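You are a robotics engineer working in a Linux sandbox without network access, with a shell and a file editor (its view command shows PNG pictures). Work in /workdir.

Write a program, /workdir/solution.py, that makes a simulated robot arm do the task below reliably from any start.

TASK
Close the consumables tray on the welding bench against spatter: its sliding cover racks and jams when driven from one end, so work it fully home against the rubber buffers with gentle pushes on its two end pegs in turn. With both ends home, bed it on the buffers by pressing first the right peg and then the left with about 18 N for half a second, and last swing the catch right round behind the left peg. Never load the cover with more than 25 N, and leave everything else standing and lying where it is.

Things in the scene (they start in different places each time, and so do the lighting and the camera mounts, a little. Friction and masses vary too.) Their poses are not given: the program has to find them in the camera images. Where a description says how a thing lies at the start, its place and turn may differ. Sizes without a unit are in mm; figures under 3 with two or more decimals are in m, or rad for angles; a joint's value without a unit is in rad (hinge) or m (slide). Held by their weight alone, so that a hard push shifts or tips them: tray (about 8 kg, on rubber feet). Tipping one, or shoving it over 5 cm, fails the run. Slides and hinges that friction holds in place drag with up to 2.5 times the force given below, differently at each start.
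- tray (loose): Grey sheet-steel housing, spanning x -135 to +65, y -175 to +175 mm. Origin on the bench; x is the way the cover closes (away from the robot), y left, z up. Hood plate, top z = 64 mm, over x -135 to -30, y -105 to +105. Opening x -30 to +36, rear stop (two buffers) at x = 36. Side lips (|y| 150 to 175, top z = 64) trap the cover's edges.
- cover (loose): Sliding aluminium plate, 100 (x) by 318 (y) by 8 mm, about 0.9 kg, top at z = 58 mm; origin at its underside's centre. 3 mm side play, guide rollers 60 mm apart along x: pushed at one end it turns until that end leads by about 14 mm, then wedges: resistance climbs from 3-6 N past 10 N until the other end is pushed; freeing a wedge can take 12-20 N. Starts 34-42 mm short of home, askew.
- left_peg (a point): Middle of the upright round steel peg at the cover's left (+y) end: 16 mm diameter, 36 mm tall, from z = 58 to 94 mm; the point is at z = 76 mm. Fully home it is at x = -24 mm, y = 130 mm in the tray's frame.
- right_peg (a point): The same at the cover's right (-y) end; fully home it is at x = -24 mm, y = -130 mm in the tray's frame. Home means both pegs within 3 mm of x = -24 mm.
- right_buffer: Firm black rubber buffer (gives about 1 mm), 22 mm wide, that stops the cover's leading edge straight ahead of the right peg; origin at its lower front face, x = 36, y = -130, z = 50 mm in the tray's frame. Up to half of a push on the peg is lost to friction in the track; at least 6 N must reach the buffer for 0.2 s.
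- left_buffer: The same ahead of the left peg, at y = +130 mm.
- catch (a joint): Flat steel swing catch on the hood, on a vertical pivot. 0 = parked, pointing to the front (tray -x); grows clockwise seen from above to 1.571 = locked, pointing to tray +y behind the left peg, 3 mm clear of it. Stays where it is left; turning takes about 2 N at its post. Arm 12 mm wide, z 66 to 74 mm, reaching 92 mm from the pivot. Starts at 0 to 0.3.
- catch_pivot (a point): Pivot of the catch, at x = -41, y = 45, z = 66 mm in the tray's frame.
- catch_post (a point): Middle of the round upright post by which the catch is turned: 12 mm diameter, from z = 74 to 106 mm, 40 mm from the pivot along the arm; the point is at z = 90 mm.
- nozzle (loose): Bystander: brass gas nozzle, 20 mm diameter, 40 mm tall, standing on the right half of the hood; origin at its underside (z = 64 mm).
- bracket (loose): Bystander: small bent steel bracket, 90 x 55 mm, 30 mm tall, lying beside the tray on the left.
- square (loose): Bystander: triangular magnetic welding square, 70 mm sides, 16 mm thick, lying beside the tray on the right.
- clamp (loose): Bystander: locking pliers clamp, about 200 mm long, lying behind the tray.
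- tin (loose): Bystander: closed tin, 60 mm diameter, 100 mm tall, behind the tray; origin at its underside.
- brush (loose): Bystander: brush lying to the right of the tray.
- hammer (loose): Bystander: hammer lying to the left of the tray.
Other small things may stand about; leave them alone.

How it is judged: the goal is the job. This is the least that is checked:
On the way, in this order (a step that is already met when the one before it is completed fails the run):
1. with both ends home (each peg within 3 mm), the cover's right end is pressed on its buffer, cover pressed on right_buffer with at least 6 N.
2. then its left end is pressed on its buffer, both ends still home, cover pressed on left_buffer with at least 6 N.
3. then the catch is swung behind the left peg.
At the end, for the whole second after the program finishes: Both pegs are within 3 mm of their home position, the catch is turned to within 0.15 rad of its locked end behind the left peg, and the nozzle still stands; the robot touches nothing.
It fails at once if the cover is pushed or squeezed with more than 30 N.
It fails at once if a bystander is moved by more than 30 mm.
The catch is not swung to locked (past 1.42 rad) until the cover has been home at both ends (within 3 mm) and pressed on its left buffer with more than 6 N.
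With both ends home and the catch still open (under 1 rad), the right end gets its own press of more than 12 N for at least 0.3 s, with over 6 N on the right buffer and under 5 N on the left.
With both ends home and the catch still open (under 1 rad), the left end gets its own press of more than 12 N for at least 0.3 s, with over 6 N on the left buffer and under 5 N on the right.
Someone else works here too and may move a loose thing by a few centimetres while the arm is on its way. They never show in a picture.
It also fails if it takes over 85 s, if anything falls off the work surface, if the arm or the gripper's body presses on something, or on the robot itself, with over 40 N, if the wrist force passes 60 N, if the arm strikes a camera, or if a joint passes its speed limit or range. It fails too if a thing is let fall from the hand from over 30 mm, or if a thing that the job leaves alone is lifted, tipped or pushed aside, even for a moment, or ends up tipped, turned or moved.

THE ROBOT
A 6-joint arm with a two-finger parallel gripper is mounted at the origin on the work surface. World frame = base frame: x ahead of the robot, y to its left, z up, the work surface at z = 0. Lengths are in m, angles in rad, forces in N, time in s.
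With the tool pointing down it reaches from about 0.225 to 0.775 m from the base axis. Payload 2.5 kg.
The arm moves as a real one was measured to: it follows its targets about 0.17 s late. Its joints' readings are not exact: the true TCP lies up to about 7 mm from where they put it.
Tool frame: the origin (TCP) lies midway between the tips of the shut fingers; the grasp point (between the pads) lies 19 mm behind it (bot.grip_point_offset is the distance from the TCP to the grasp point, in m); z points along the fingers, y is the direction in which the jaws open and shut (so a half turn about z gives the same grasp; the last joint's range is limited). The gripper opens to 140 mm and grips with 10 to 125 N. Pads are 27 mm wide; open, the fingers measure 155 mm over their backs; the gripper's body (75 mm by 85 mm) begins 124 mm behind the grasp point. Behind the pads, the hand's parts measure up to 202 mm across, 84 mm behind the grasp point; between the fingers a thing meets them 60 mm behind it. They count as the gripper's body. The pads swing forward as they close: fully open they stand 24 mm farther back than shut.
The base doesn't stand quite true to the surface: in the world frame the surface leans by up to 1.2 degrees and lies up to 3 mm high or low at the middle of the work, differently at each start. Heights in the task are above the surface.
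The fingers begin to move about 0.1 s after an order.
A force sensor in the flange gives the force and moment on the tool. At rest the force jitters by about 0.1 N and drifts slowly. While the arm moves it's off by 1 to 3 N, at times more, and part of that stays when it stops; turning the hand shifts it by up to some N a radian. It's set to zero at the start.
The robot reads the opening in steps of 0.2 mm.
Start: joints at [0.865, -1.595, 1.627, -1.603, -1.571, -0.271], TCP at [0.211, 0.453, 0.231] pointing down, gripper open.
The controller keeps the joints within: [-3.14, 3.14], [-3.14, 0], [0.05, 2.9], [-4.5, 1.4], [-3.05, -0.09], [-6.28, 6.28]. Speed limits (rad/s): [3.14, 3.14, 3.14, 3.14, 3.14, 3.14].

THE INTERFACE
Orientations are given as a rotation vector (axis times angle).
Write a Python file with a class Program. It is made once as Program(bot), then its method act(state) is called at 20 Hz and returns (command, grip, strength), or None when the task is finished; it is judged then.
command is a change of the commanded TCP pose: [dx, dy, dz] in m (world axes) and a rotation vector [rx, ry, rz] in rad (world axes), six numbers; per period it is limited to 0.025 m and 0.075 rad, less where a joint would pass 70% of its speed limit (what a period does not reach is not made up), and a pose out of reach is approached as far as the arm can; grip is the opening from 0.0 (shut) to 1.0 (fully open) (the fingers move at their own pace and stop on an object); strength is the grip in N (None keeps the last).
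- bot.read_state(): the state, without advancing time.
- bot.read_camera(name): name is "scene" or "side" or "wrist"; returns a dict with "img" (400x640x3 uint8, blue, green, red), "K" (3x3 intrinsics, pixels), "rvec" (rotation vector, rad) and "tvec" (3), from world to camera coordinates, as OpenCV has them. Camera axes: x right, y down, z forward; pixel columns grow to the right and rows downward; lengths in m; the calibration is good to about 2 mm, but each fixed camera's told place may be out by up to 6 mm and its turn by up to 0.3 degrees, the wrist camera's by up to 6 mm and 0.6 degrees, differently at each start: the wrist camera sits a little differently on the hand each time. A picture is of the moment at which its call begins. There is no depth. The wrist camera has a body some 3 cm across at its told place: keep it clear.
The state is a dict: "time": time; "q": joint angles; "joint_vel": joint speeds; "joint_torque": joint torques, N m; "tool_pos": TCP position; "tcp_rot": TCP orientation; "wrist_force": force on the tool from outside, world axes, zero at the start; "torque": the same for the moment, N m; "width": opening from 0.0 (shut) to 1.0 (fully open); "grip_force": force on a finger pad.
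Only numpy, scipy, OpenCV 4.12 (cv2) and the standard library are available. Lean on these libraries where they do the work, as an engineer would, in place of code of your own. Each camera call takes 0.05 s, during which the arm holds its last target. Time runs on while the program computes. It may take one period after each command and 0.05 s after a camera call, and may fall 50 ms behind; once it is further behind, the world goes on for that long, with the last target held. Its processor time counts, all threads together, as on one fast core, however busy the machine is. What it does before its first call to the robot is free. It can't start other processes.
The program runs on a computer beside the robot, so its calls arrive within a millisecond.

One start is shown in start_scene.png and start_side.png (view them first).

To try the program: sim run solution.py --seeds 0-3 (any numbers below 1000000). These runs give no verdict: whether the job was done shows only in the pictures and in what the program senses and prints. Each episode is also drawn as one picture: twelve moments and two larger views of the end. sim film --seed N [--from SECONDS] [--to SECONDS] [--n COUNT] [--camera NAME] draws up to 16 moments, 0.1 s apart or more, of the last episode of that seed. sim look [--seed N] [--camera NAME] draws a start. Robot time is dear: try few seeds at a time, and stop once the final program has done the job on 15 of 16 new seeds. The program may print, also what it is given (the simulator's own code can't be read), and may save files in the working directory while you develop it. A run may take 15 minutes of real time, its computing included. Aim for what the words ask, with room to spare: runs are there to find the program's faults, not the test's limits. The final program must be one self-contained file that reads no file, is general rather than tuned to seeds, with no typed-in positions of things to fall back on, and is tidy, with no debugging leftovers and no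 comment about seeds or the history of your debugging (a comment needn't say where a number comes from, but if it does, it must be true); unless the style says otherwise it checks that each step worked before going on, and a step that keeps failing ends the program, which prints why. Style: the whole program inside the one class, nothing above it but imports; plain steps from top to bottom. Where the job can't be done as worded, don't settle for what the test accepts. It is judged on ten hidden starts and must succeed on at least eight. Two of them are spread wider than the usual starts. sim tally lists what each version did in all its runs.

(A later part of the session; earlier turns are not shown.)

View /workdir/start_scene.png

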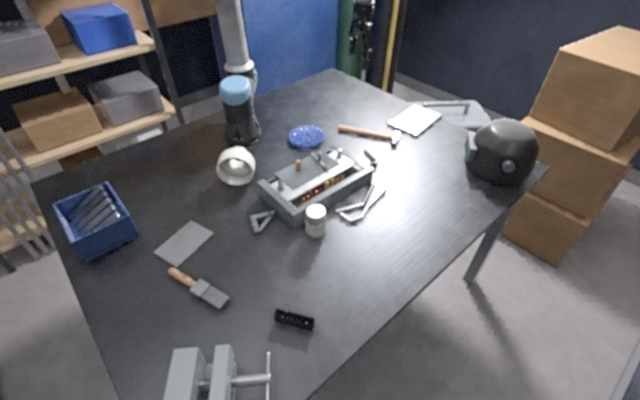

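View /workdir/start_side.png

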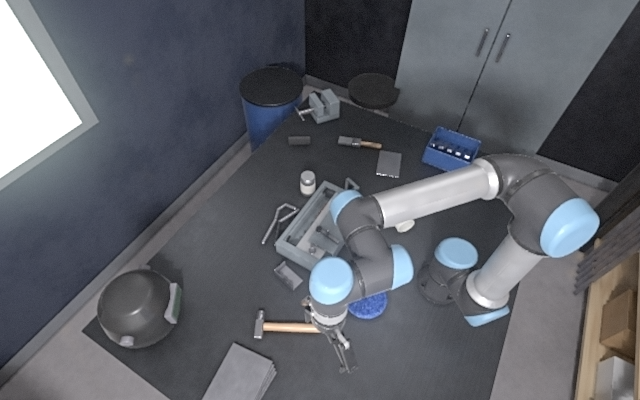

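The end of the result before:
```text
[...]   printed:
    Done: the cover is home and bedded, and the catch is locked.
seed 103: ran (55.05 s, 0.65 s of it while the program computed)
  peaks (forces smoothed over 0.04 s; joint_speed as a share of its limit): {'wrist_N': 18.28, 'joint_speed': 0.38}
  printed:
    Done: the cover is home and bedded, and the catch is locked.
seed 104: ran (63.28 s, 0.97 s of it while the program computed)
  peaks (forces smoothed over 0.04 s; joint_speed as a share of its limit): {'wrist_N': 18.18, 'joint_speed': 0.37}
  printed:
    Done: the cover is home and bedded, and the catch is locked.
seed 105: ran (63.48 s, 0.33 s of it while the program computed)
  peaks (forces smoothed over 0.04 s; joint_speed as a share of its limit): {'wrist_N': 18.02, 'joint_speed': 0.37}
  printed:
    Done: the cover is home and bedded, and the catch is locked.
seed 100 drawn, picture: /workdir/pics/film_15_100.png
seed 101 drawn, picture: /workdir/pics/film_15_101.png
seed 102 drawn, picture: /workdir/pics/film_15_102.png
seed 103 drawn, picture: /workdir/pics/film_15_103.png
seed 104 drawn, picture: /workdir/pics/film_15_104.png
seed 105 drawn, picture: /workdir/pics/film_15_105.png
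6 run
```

```bash
cd /workdir; cat > dev/sheet.py <<'E'
import cv2,numpy as np,sys,glob
T=[]
for s in sys.argv[1:]:
    i=cv2.imread(glob.glob(f'/workdir/pics/film_*_{s}.png')[0])
    T.append(np.hstack([np.vstack([i[:225,:300],i[450:675,900:1200]]),i[675:1125,:600]]))
cv2.imwrite('/workdir/dev/a.png',np.vstack([np.hstack(T[k:k+2]) for k in range(0,len(T),2)]))
E
python3 dev/sheet.py 100 101 102 103 104 105
```

View /workdir/dev/a.png

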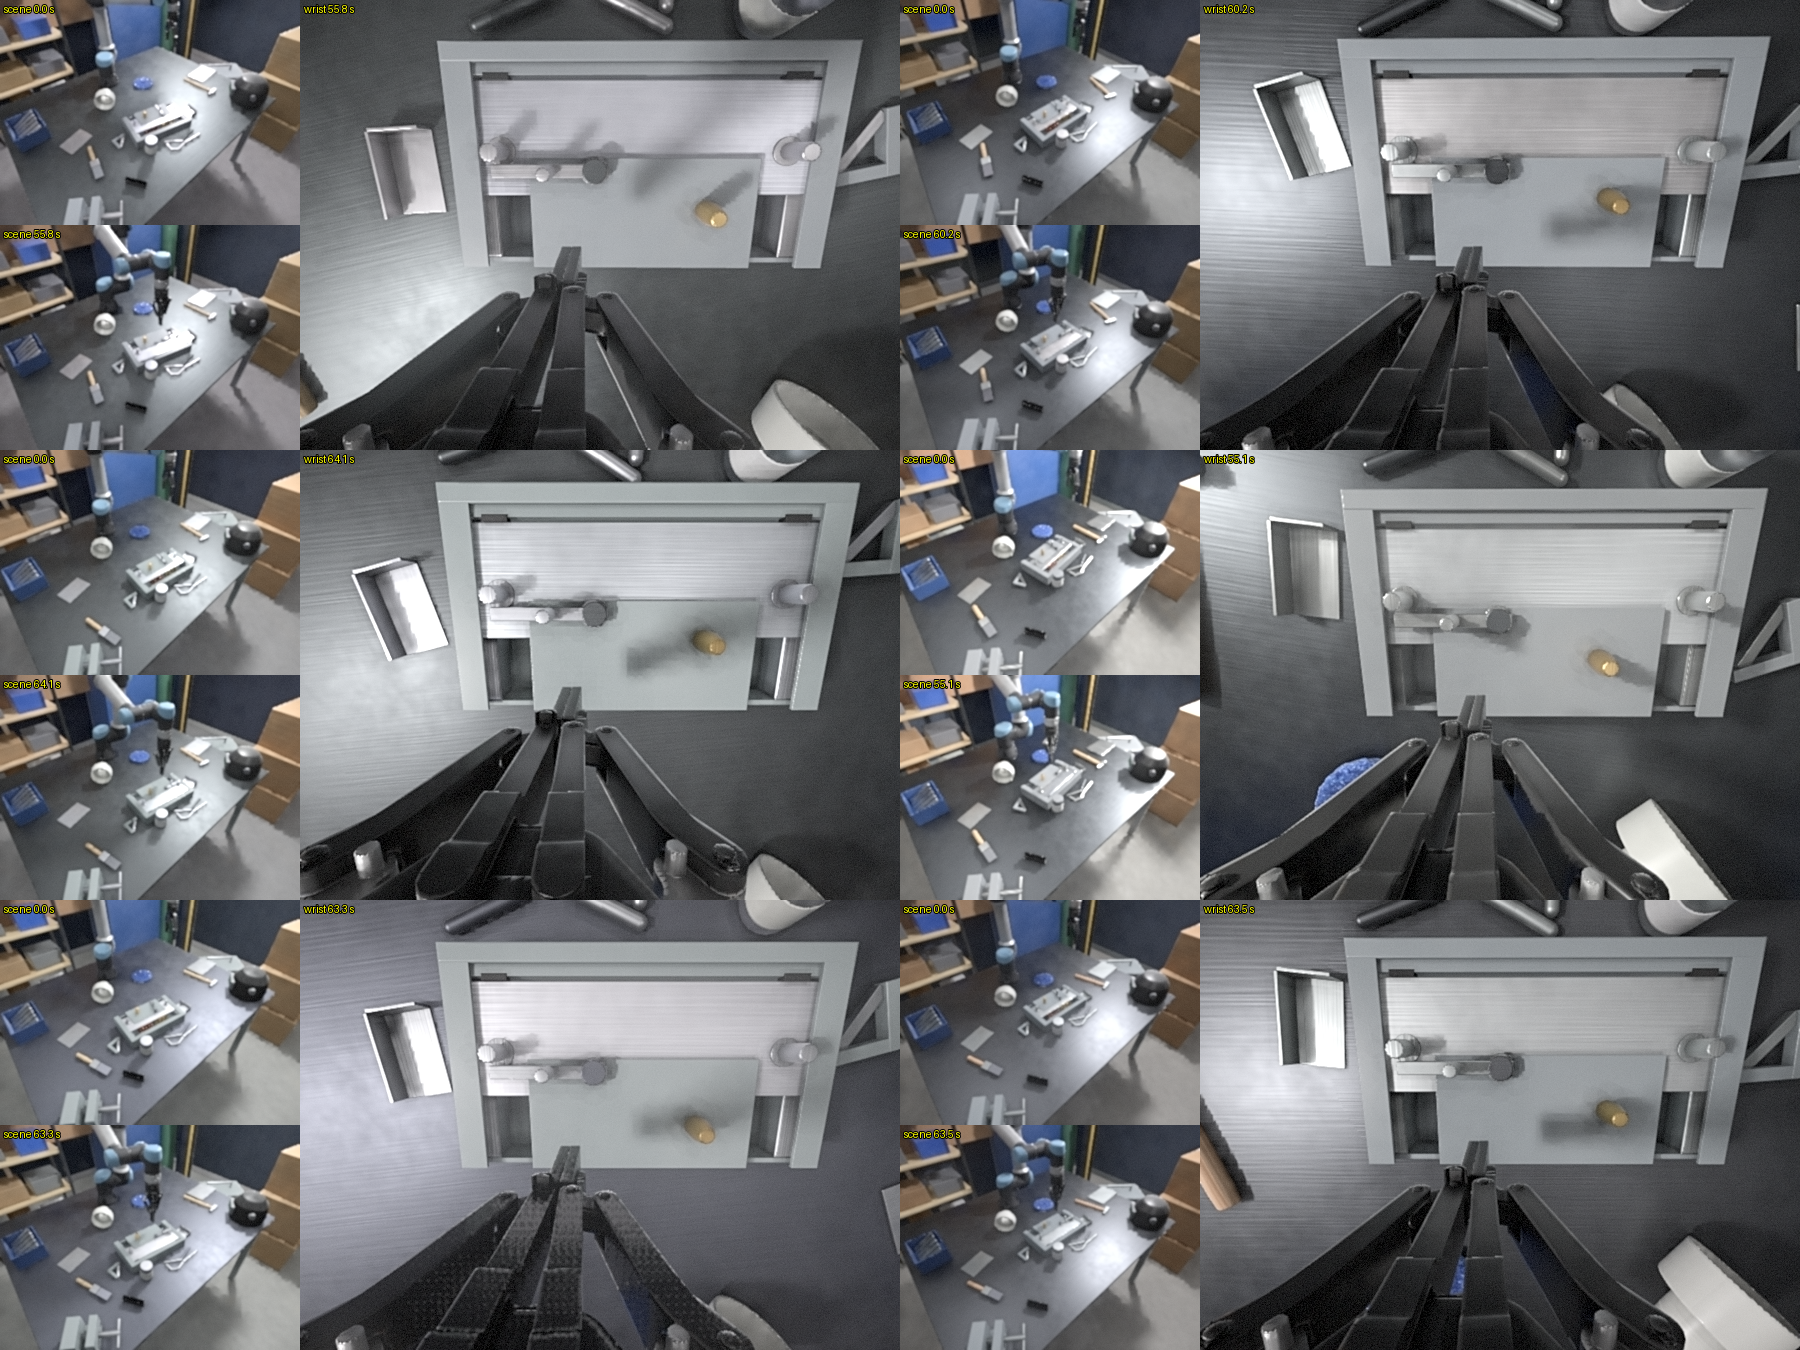

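```bash
cd /workdir; sim run solution.py --seeds 106-115 | grep -v drawn; python3 dev/sheet.py 106 107 108 109 110 111; cp dev/a.png dev/b.png; python3 dev/sheet.py 112 113 114 115
```

View /workdir/dev/b.png

View /workdir/dev/a.png

```text
seed 106: ran (58.07 s, 0.82 s of it while the program computed)
  peaks (forces smoothed over 0.04 s; joint_speed as a share of its limit): {'wrist_N': 18.07, 'joint_speed': 0.37}
  printed:
    Done: the cover is home and bedded, and the catch is locked.
seed 107: ran (64.66 s, 0.36 s of it while the program computed)
  peaks (forces smoothed over 0.04 s; joint_speed as a share of its limit): {'wrist_N': 18.09, 'joint_speed': 0.38}
  printed:
    Done: the cover is home and bedded, and the catch is locked.
seed 108: ran (64.13 s, 0.28 s of it while the program computed)
  peaks (forces smoothed over 0.04 s; joint_speed as a share of its limit): {'wrist_N': 17.94, 'joint_speed': 0.37}
  printed:
    Done: the cover is home and bedded, and the catch is locked.
seed 109: ran (63.8 s, 0.9 s of it while the program computed)
  peaks (forces smoothed over 0.04 s; joint_speed as a share of its limit): {'wrist_N': 18.22, 'joint_speed': 0.37}
  printed:
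    Done: the cover is home and bedded, and the catch is locked.
seed 110: ran (63.37 s, 0.37 s of it while the program computed)
  peaks (forces smoothed over 0.04 s; joint_speed as a share of its limit): {'wrist_N': 18.08, 'joint_speed': 0.37}
  printed:
    Done: the cover is home and bedded, and the catch is locked.
seed 111: ran (60.06 s, 0.86 s of it while the program computed)
  peaks (forces smoothed over 0.04 s; joint_speed as a share of its limit): {'wrist_N': 18.24, 'joint_speed': 0.36}
  printed:
    Done: the cover is home and bedded, and the catch is locked.
seed 112: ran (60.73 s, 0.48 s of it while the program computed)
  peaks (forces smoothed over 0.04 s; joint_speed as a share of its limit): {'wrist_N': 18.04, 'joint_speed': 0.37}
  printed:
    Done: the cover is home and bedded, and the catch is locked.
seed 113: ran (60.3 s, 0.35 s of it while the program computed)
  peaks (forces smoothed over 0.04 s; joint_speed as a share of its limit): {'wrist_N': 18.07, 'joint_speed': 0.38}
  printed:
    Done: the cover is home and bedded, and the catch is locked.
seed 114: ran (65.0 s, 0.35 s of it while the program computed)
  peaks (forces smoothed over 0.04 s; joint_speed as a share of its limit): {'wrist_N': 18.02, 'joint_speed': 0.37}
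  printed:
    Done: the cover is home and bedded, and the catch is locked.
seed 115: ran (63.24 s, 0.44 s of it while the program computed)
  peaks (forces smoothed over 0.04 s; joint_speed as a share of its limit): {'wrist_N': 18.18, 'joint_speed': 0.37}
  printed:
    Done: the cover is home and bedded, and the catch is locked.
10 run
```

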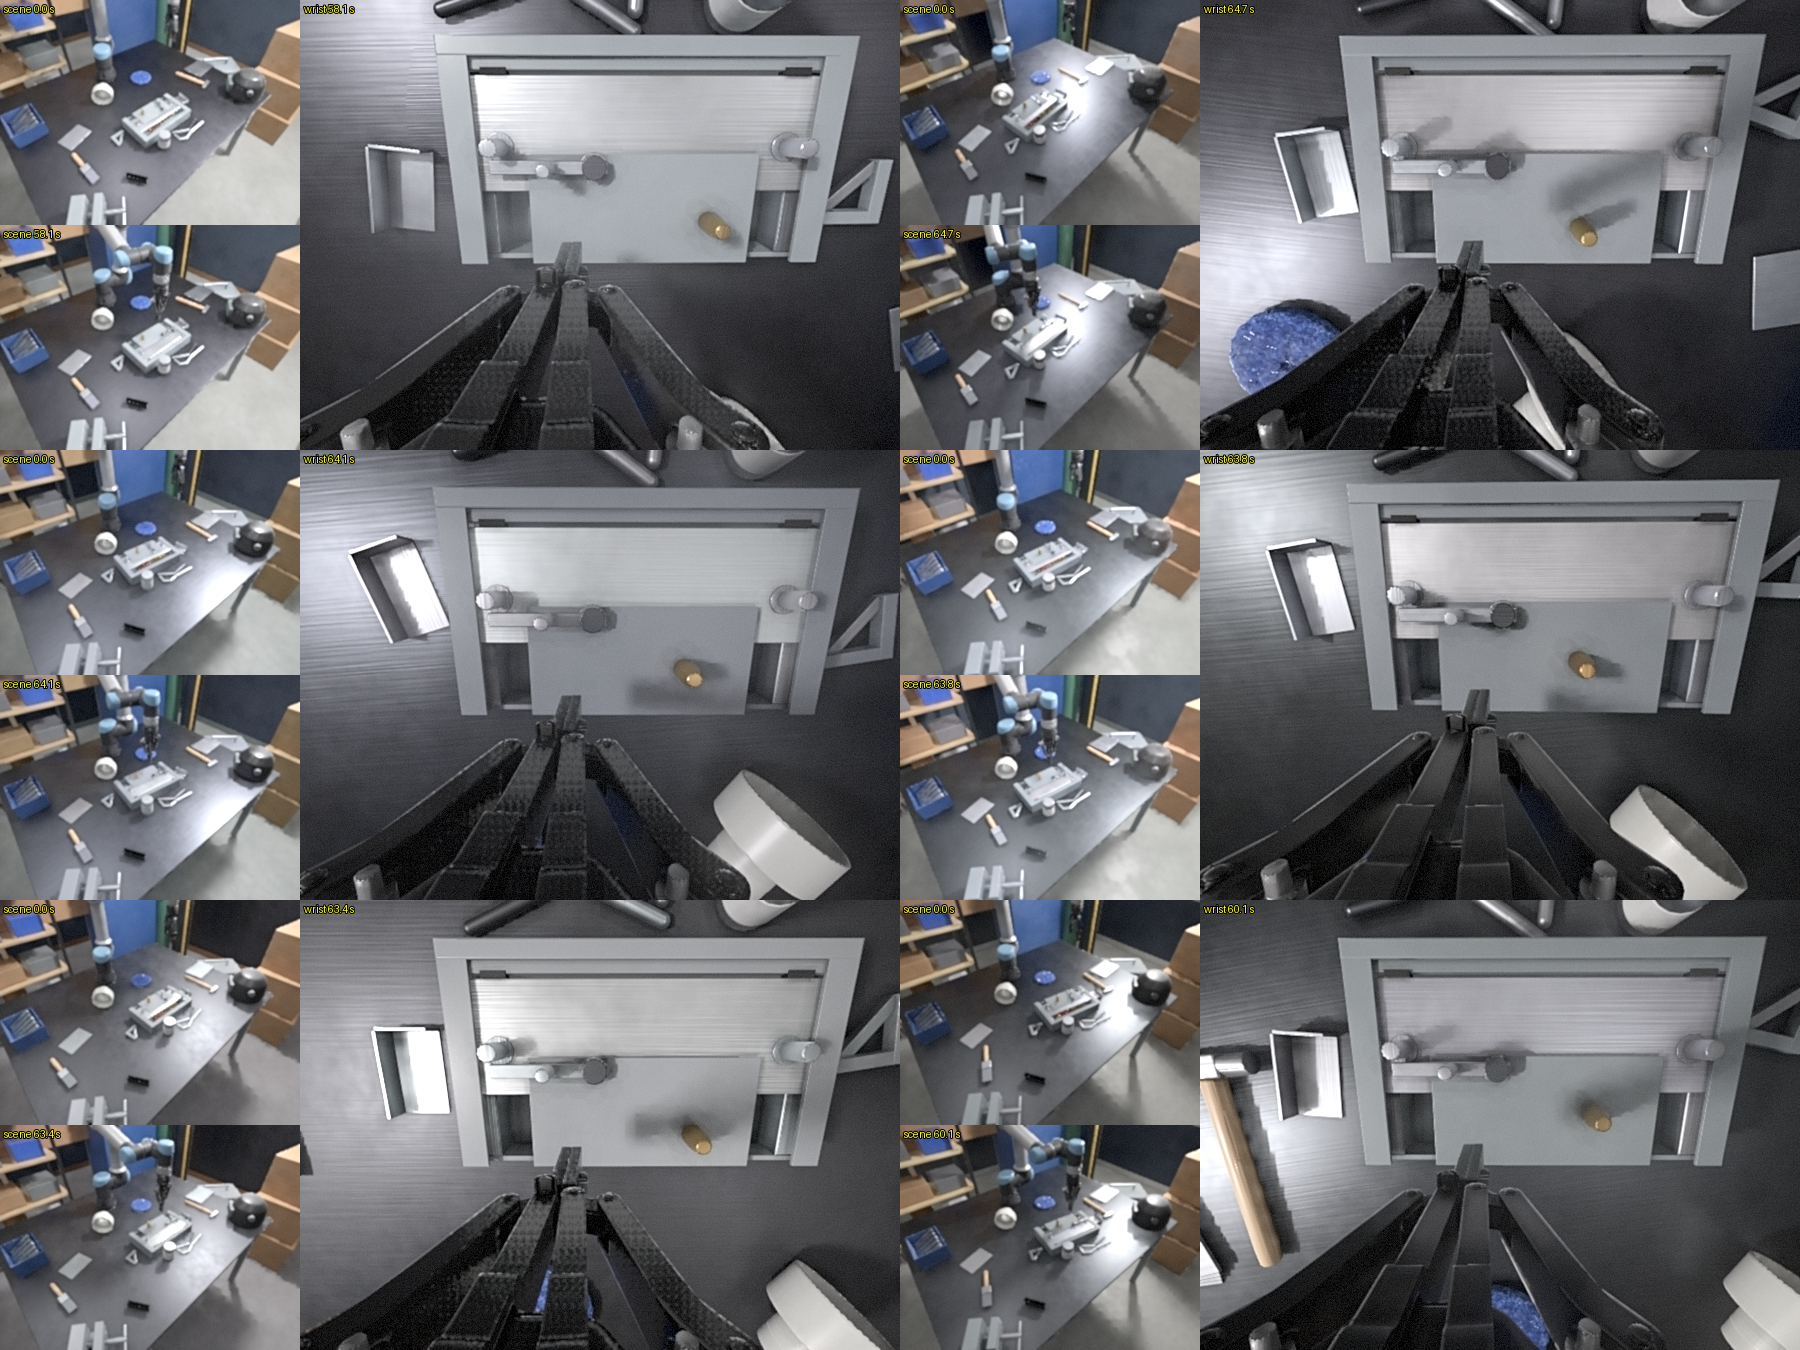

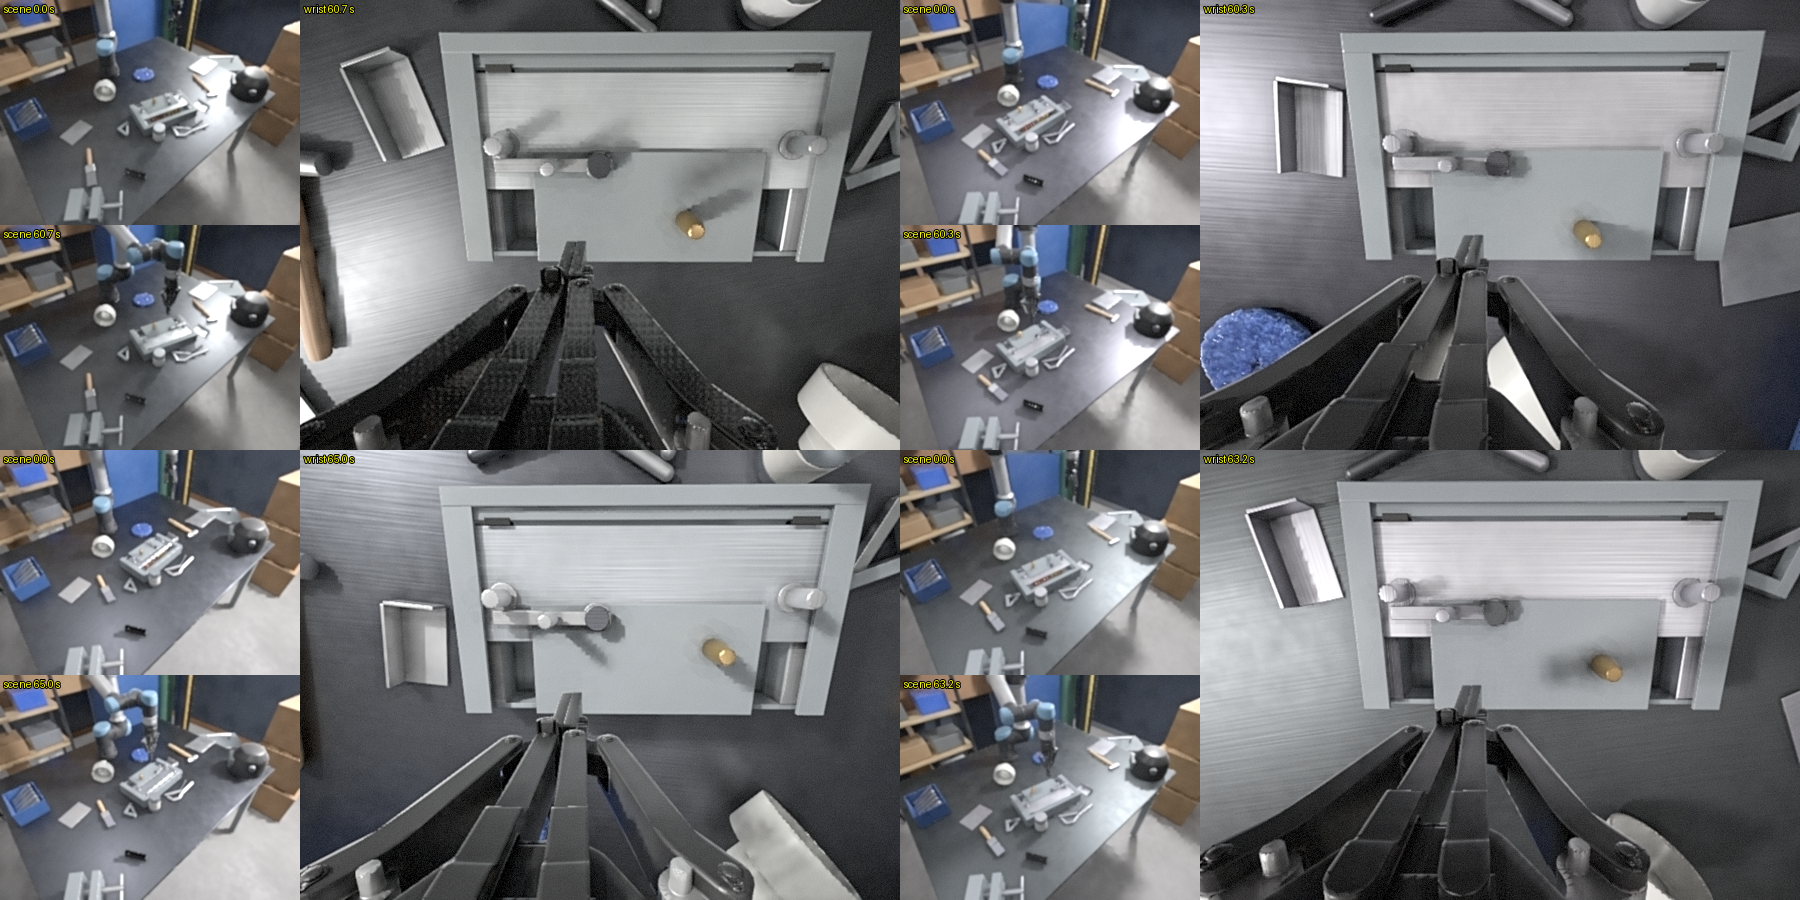

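```bash
cd /workdir; sim tally; sed -n 1,235p solution.py; grep -n -i "seed\|debug\|open(" solution.py
```

```text
version 1, dev/probe.py: 1 runs, on seeds 0; peak wrist force 0 N, highest fall 0 mm, largest shift of a thing to be left alone 0 mm
version 2, dev/collect.py: 1 runs, on seeds 0; peak wrist force 1 N, highest fall 0 mm, largest shift of a thing to be left alone 0 mm
version 3, dev/t.py: 1 runs, on seeds 1; peak wrist force 21 N, highest fall 0 mm, largest shift of a thing to be left alone 0 mm
version 4, dev/t.py: 1 runs, on seeds 2; peak wrist force 18 N, highest fall 0 mm, largest shift of a thing to be left alone 0 mm
version 5, dev/t.py: 4 runs, on seeds 3-6; peak wrist force 18 N, highest fall 0 mm, largest shift of a thing to be left alone 0 mm
version 6, dev/t2.py: 1 runs, on seeds 7; peak wrist force 18 N, highest fall 0 mm, largest shift of a thing to be left alone 0 mm
version 7, solution.py as it stands: 16 runs, on seeds 100-115; peak wrist force 18 N, highest fall 0 mm, largest shift of a thing to be left alone 0 mm
import cv2
import numpy as np
from scipy.optimize import least_squares
from scipy.spatial.transform import Rotation


class Program:
    """Works the tray's cover home with the shut fingertips, beds it and locks the catch.

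    The wrist camera places the tray, the cover and the catch relative to the fingertips;
    the wrist force governs every push. The steps are generators of one command per period.
    """

    DT = 0.05
    LEFT, RIGHT = 1, -1
    NAMES = {LEFT: "left", RIGHT: "right"}

    # The tray's dimensions, in its own frame (m).
    TOP_Z = 0.064
    TOP_EDGES = np.array([  # x0, y0, x1, y1 of the straight edges of rim, lips and hood
        [65, -175, 65, 175], [50, -150, 50, 150],
        [-135, 175, 65, 175], [-135, -175, 65, -175],
        [-135, 150, 50, 150], [-135, -150, 50, -150],
        [-135, 150, -135, 175], [-135, -175, -135, -150],
        [-135, -105, -135, 105], [-30, -105, -30, 105],
        [-135, 105, -30, 105], [-135, -105, -30, -105]]) / 1000
    COVER_Z, COVER_AHEAD, COVER_BEHIND = 0.058, 0.060, 0.040  # its top; its edges from the pegs
    PEG_Y, PEG_RADIUS, HOME_X = 0.130, 0.008, -0.024
    PIVOT = np.array([-0.041, 0.045])
    ARM_HALF_WIDTH, ARM_TOP = 0.006, 0.074
    POST_REACH, POST_RADIUS, POST_TOP = 0.040, 0.006, 0.106
    PARKED_LIMIT, LOCKED = 0.3, np.pi / 2  # catch angles (rad)

    # The hand (m).
    TIP_X, TIP_Y = 0.0135, 0.007  # half the size of the shut fingertips, in the tool frame
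    HOVER_Z, PEG_PUSH_Z, POST_PUSH_Z = 0.130, 0.076, 0.086  # fingertip heights in the tray's frame
    GAP = 0.007  # room left between fingertips and peg or post when coming down

    # The pushes.
    LEAD = 0.0105  # how far one end may get ahead of the other, short of wedging (m)
    HOME_TOLERANCE = 0.0018
    FORCE_CAP, PRESS_FORCE, PRESS_TIME = 21.0, 18.0, 0.5

    def __init__(self, bot):
        self.bot = bot
        self.state = bot.read_state()
        self.target = np.array(self.state["tool_pos"])
        self.target_rot = Rotation.from_rotvec(self.state["tcp_rot"])
        self.camera_shift = np.zeros(3)
        self.lean = np.zeros(2)
        self.tray_rot = self.tray_pos = self.peg_x = None
        self.peg_offset = self.TIP_X + self.PEG_RADIUS  # from the TCP to a peg that it touches
        self.sliding_forces = [6.0]
        self.seated = {self.LEFT: False, self.RIGHT: False}
        self.steps = self.job()

    def act(self, state):
        self.state = state
        command = next(self.steps, None)
        return None if command is None else (command, 0.0, 80.0)

    # ------------------------------------------------------------------ the job

    def job(self):
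        try:
            yield from self.find_tray()
            yield from self.calibrate()
            yield from self.close_cover()
            yield from self.bed_cover()
            yield from self.lock_catch()
            print("Done: the cover is home and bedded, and the catch is locked.")
        except RuntimeError as reason:
            print(f"Stopped: {reason}.")
            yield from self.rise()

    def find_tray(self):
        """Looks down on the bench from the middle, far and near parts of the arm's reach."""
        for distance in (0.50, 0.62, 0.38):
            yield from self.travel([distance, 0.0, 0.30], heading=0.0, speed=0.45)
            yield from self.pause(0.35)
            if self.see_tray():
                return
        raise RuntimeError("the tray is nowhere to be seen")

    def calibrate(self):
        """Measures the bench's lean, and the camera's offset by the fingertips against the hood."""
        span = np.arange(-0.010, 0.0101, 0.00025)
        shifts = np.stack(np.broadcast_arrays(span[:, None], span, 0), axis=-1).reshape(-1, 3)
        scores, leans = [], []
        for x in (-0.085, -0.070, -0.055) * 2:
            yield from self.hover_at(x, 0.0, z=self.HOVER_Z + 0.015)
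            self.fit_tray(with_lean=True)
            leans.append(Rotation.from_matrix(self.tray_rot).as_euler("zxy")[1:])
            scores.append(self.fingertip_scores(shifts))
            mean = np.mean(scores, axis=0)
            if len(scores) >= 3 and mean.max() > 0.2:
                self.lean, self.camera_shift = np.median(leans, axis=0), shifts[mean.argmax()]
                yield from self.look()
                return
        raise RuntimeError("the fingertips cannot be made out in the wrist camera")

    def close_cover(self):
        """Pushes whichever end trails until both are felt on their buffers and seen to be home."""
        for pushes_left in range(10, -1, -1):
            if all(self.seated.values()) and self.cover_is_home():
                return
            if pushes_left:
                side = min(self.peg_x, key=lambda end: (self.seated[end], self.peg_x[end]))
                yield from self.get_behind_peg(side)
                self.seated[side] = yield from self.push_peg(side)
        raise RuntimeError("the cover will not go home")

    def bed_cover(self):
        """Presses the right end and then the left on its buffer, both ends staying home."""
        for _ in range(2):
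            for side in (self.RIGHT, self.LEFT):
                yield from self.get_behind_peg(side)
                pressed = yield from self.press_peg(side)
                if not (pressed and self.cover_is_home()):
                    yield from self.close_cover()
                    break
            else:
                return
        raise RuntimeError(f"the {self.NAMES[side]} end will not bed on its buffer")

    def lock_catch(self):
        """Swings the catch until it is seen to be locked, with the cover home."""
        farthest = self.PARKED_LIMIT
        for swings_left in (3, 2, 1, 0):
            yield from self.hover_at(-0.105, 0.060)
            if not self.cover_is_home():
                raise RuntimeError("the cover has not stayed home")
            angle = self.measure_catch(farthest)
            if angle > self.LOCKED - 0.08:
                return
            if swings_left:
                yield from self.swing_catch(angle)
                farthest = self.LOCKED
        raise RuntimeError(f"the catch stays at {angle:.2f} rad")

    def cover_is_home(self):
        return all(abs(x - self.HOME_X) < self.HOME_TOLERANCE for x in self.peg_x.values())

    # ------------------------------------------------------------------ pushing

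    def get_behind_peg(self, side):
        """Sets the fingertips down behind a peg, going by a fresh picture above and below."""
        def spot():
            return np.array([self.peg_x[side] - self.peg_offset - self.GAP, side * self.PEG_Y])

        def error():
            return np.abs(self.to_tray(self.target)[:2] - spot())

        for _ in range(6):
            low = self.to_tray(self.target)[2] < self.PEG_PUSH_Z + 0.010
            if low and np.all(error() < [0.005, 0.002]):
                return
            yield from self.hover_at(*spot())
            if np.any(error() > 0.006):
                continue
            if (yield from self.descend([*spot(), self.PEG_PUSH_Z], self.heading())):
                yield from self.look()
        raise RuntimeError(f"the fingertips cannot be lined up behind the {self.NAMES[side]} peg")

    def push_peg(self, side):
        """Pushes until this end leads, starts to wedge or meets its buffer; True for the last."""
        start, other = self.peg_x[side], self.peg_x[-side]
        goal = other + self.LEAD
        if goal > self.HOME_X - 0.001:
            goal = self.HOME_X + 0.003
        zero = yield from self.tare()
        for _ in range(round(8 / self.DT)):
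            load = self.load(zero)
            x = self.to_tray(self.state["tool_pos"])[0] + self.peg_offset
            extra = load[0] - np.median(self.sliding_forces)
            near_home = x > self.HOME_X - 0.0015
            wedging = x > other + 0.007 and extra > 5
            on_buffer = near_home and extra > 2.5
            if x > goal - 0.0005 or wedging or on_buffer:
                break
            if x > start + 0.002 and not near_home:
                self.sliding_forces.append(load[0])
            speed = min(0.0005 * (self.FORCE_CAP - load[0]),
                        0.0015 + 2.5 * max(min(goal, self.HOME_X - 0.001) - x, 0))
            yield self.feed(speed, load)
        yield from self.pause(0.25)
        yield from self.look()
        if self.load(zero)[0] > 1:
            offset = self.peg_x[side] - self.to_tray(self.state["tool_pos"])[0]
            self.peg_offset += np.clip(offset - self.peg_offset, -0.002, 0.002)
        yield from self.back_off(self.tray_rot[:, 0])
        return on_buffer

    def press_peg(self, side):
        """Holds the bedding force on a peg; returns whether it was held long enough."""
        zero = yield from self.tare()
        held = 0.0
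        for _ in range(round(7 / self.DT)):
            load = self.load(zero)
            x = self.to_tray(self.state["tool_pos"])[0] + self.peg_offset
            held = held + self.DT if load[0] > self.PRESS_FORCE - 1 else 0.0
            if held > self.PRESS_TIME or x > self.HOME_X + 0.005:
                break
            yield self.feed(0.0003 + 0.00026 * (self.PRESS_FORCE - load[0]), load)
        yield from self.back_off(self.tray_rot[:, 0])
        yield from self.pause(0.25)
        yield from self.look()
        return held > self.PRESS_TIME

    def swing_catch(self, angle):
        """Walks the catch's post round with the back of a finger, then feels for its stop."""
        def place(angle):
            along, swing = self.catch_axes(angle)
            post = np.r_[self.PIVOT, self.POST_PUSH_Z] + self.POST_REACH * along
            return post - (self.POST_RADIUS + self.TIP_Y) * swing

        def turn_to(angle):
            return self.step(self.to_world(place(angle)), self.pointing_down(self.heading() - angle))

        def resistance(zero, angle):
            return self.load(zero) @ self.catch_axes(angle)[1]

        angle -= self.GAP / self.POST_REACH
        yield from self.travel(self.to_world([*place(angle)[:2], self.HOVER_Z]), self.heading() - angle)
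        if not (yield from self.descend(place(angle), self.heading() - angle)):
            return
        zero = yield from self.tare()
        while angle < self.LOCKED - 0.18 and resistance(zero, angle) < 20:
            angle += 0.4 * self.DT
            yield turn_to(angle)

        # Turning the hand shifts the force reading, so the stop is felt against a fresh level.
        levels = []
        while angle < self.LOCKED + 0.15 and resistance(zero, angle) < 20:
            levels.append(resistance(zero, angle))
```

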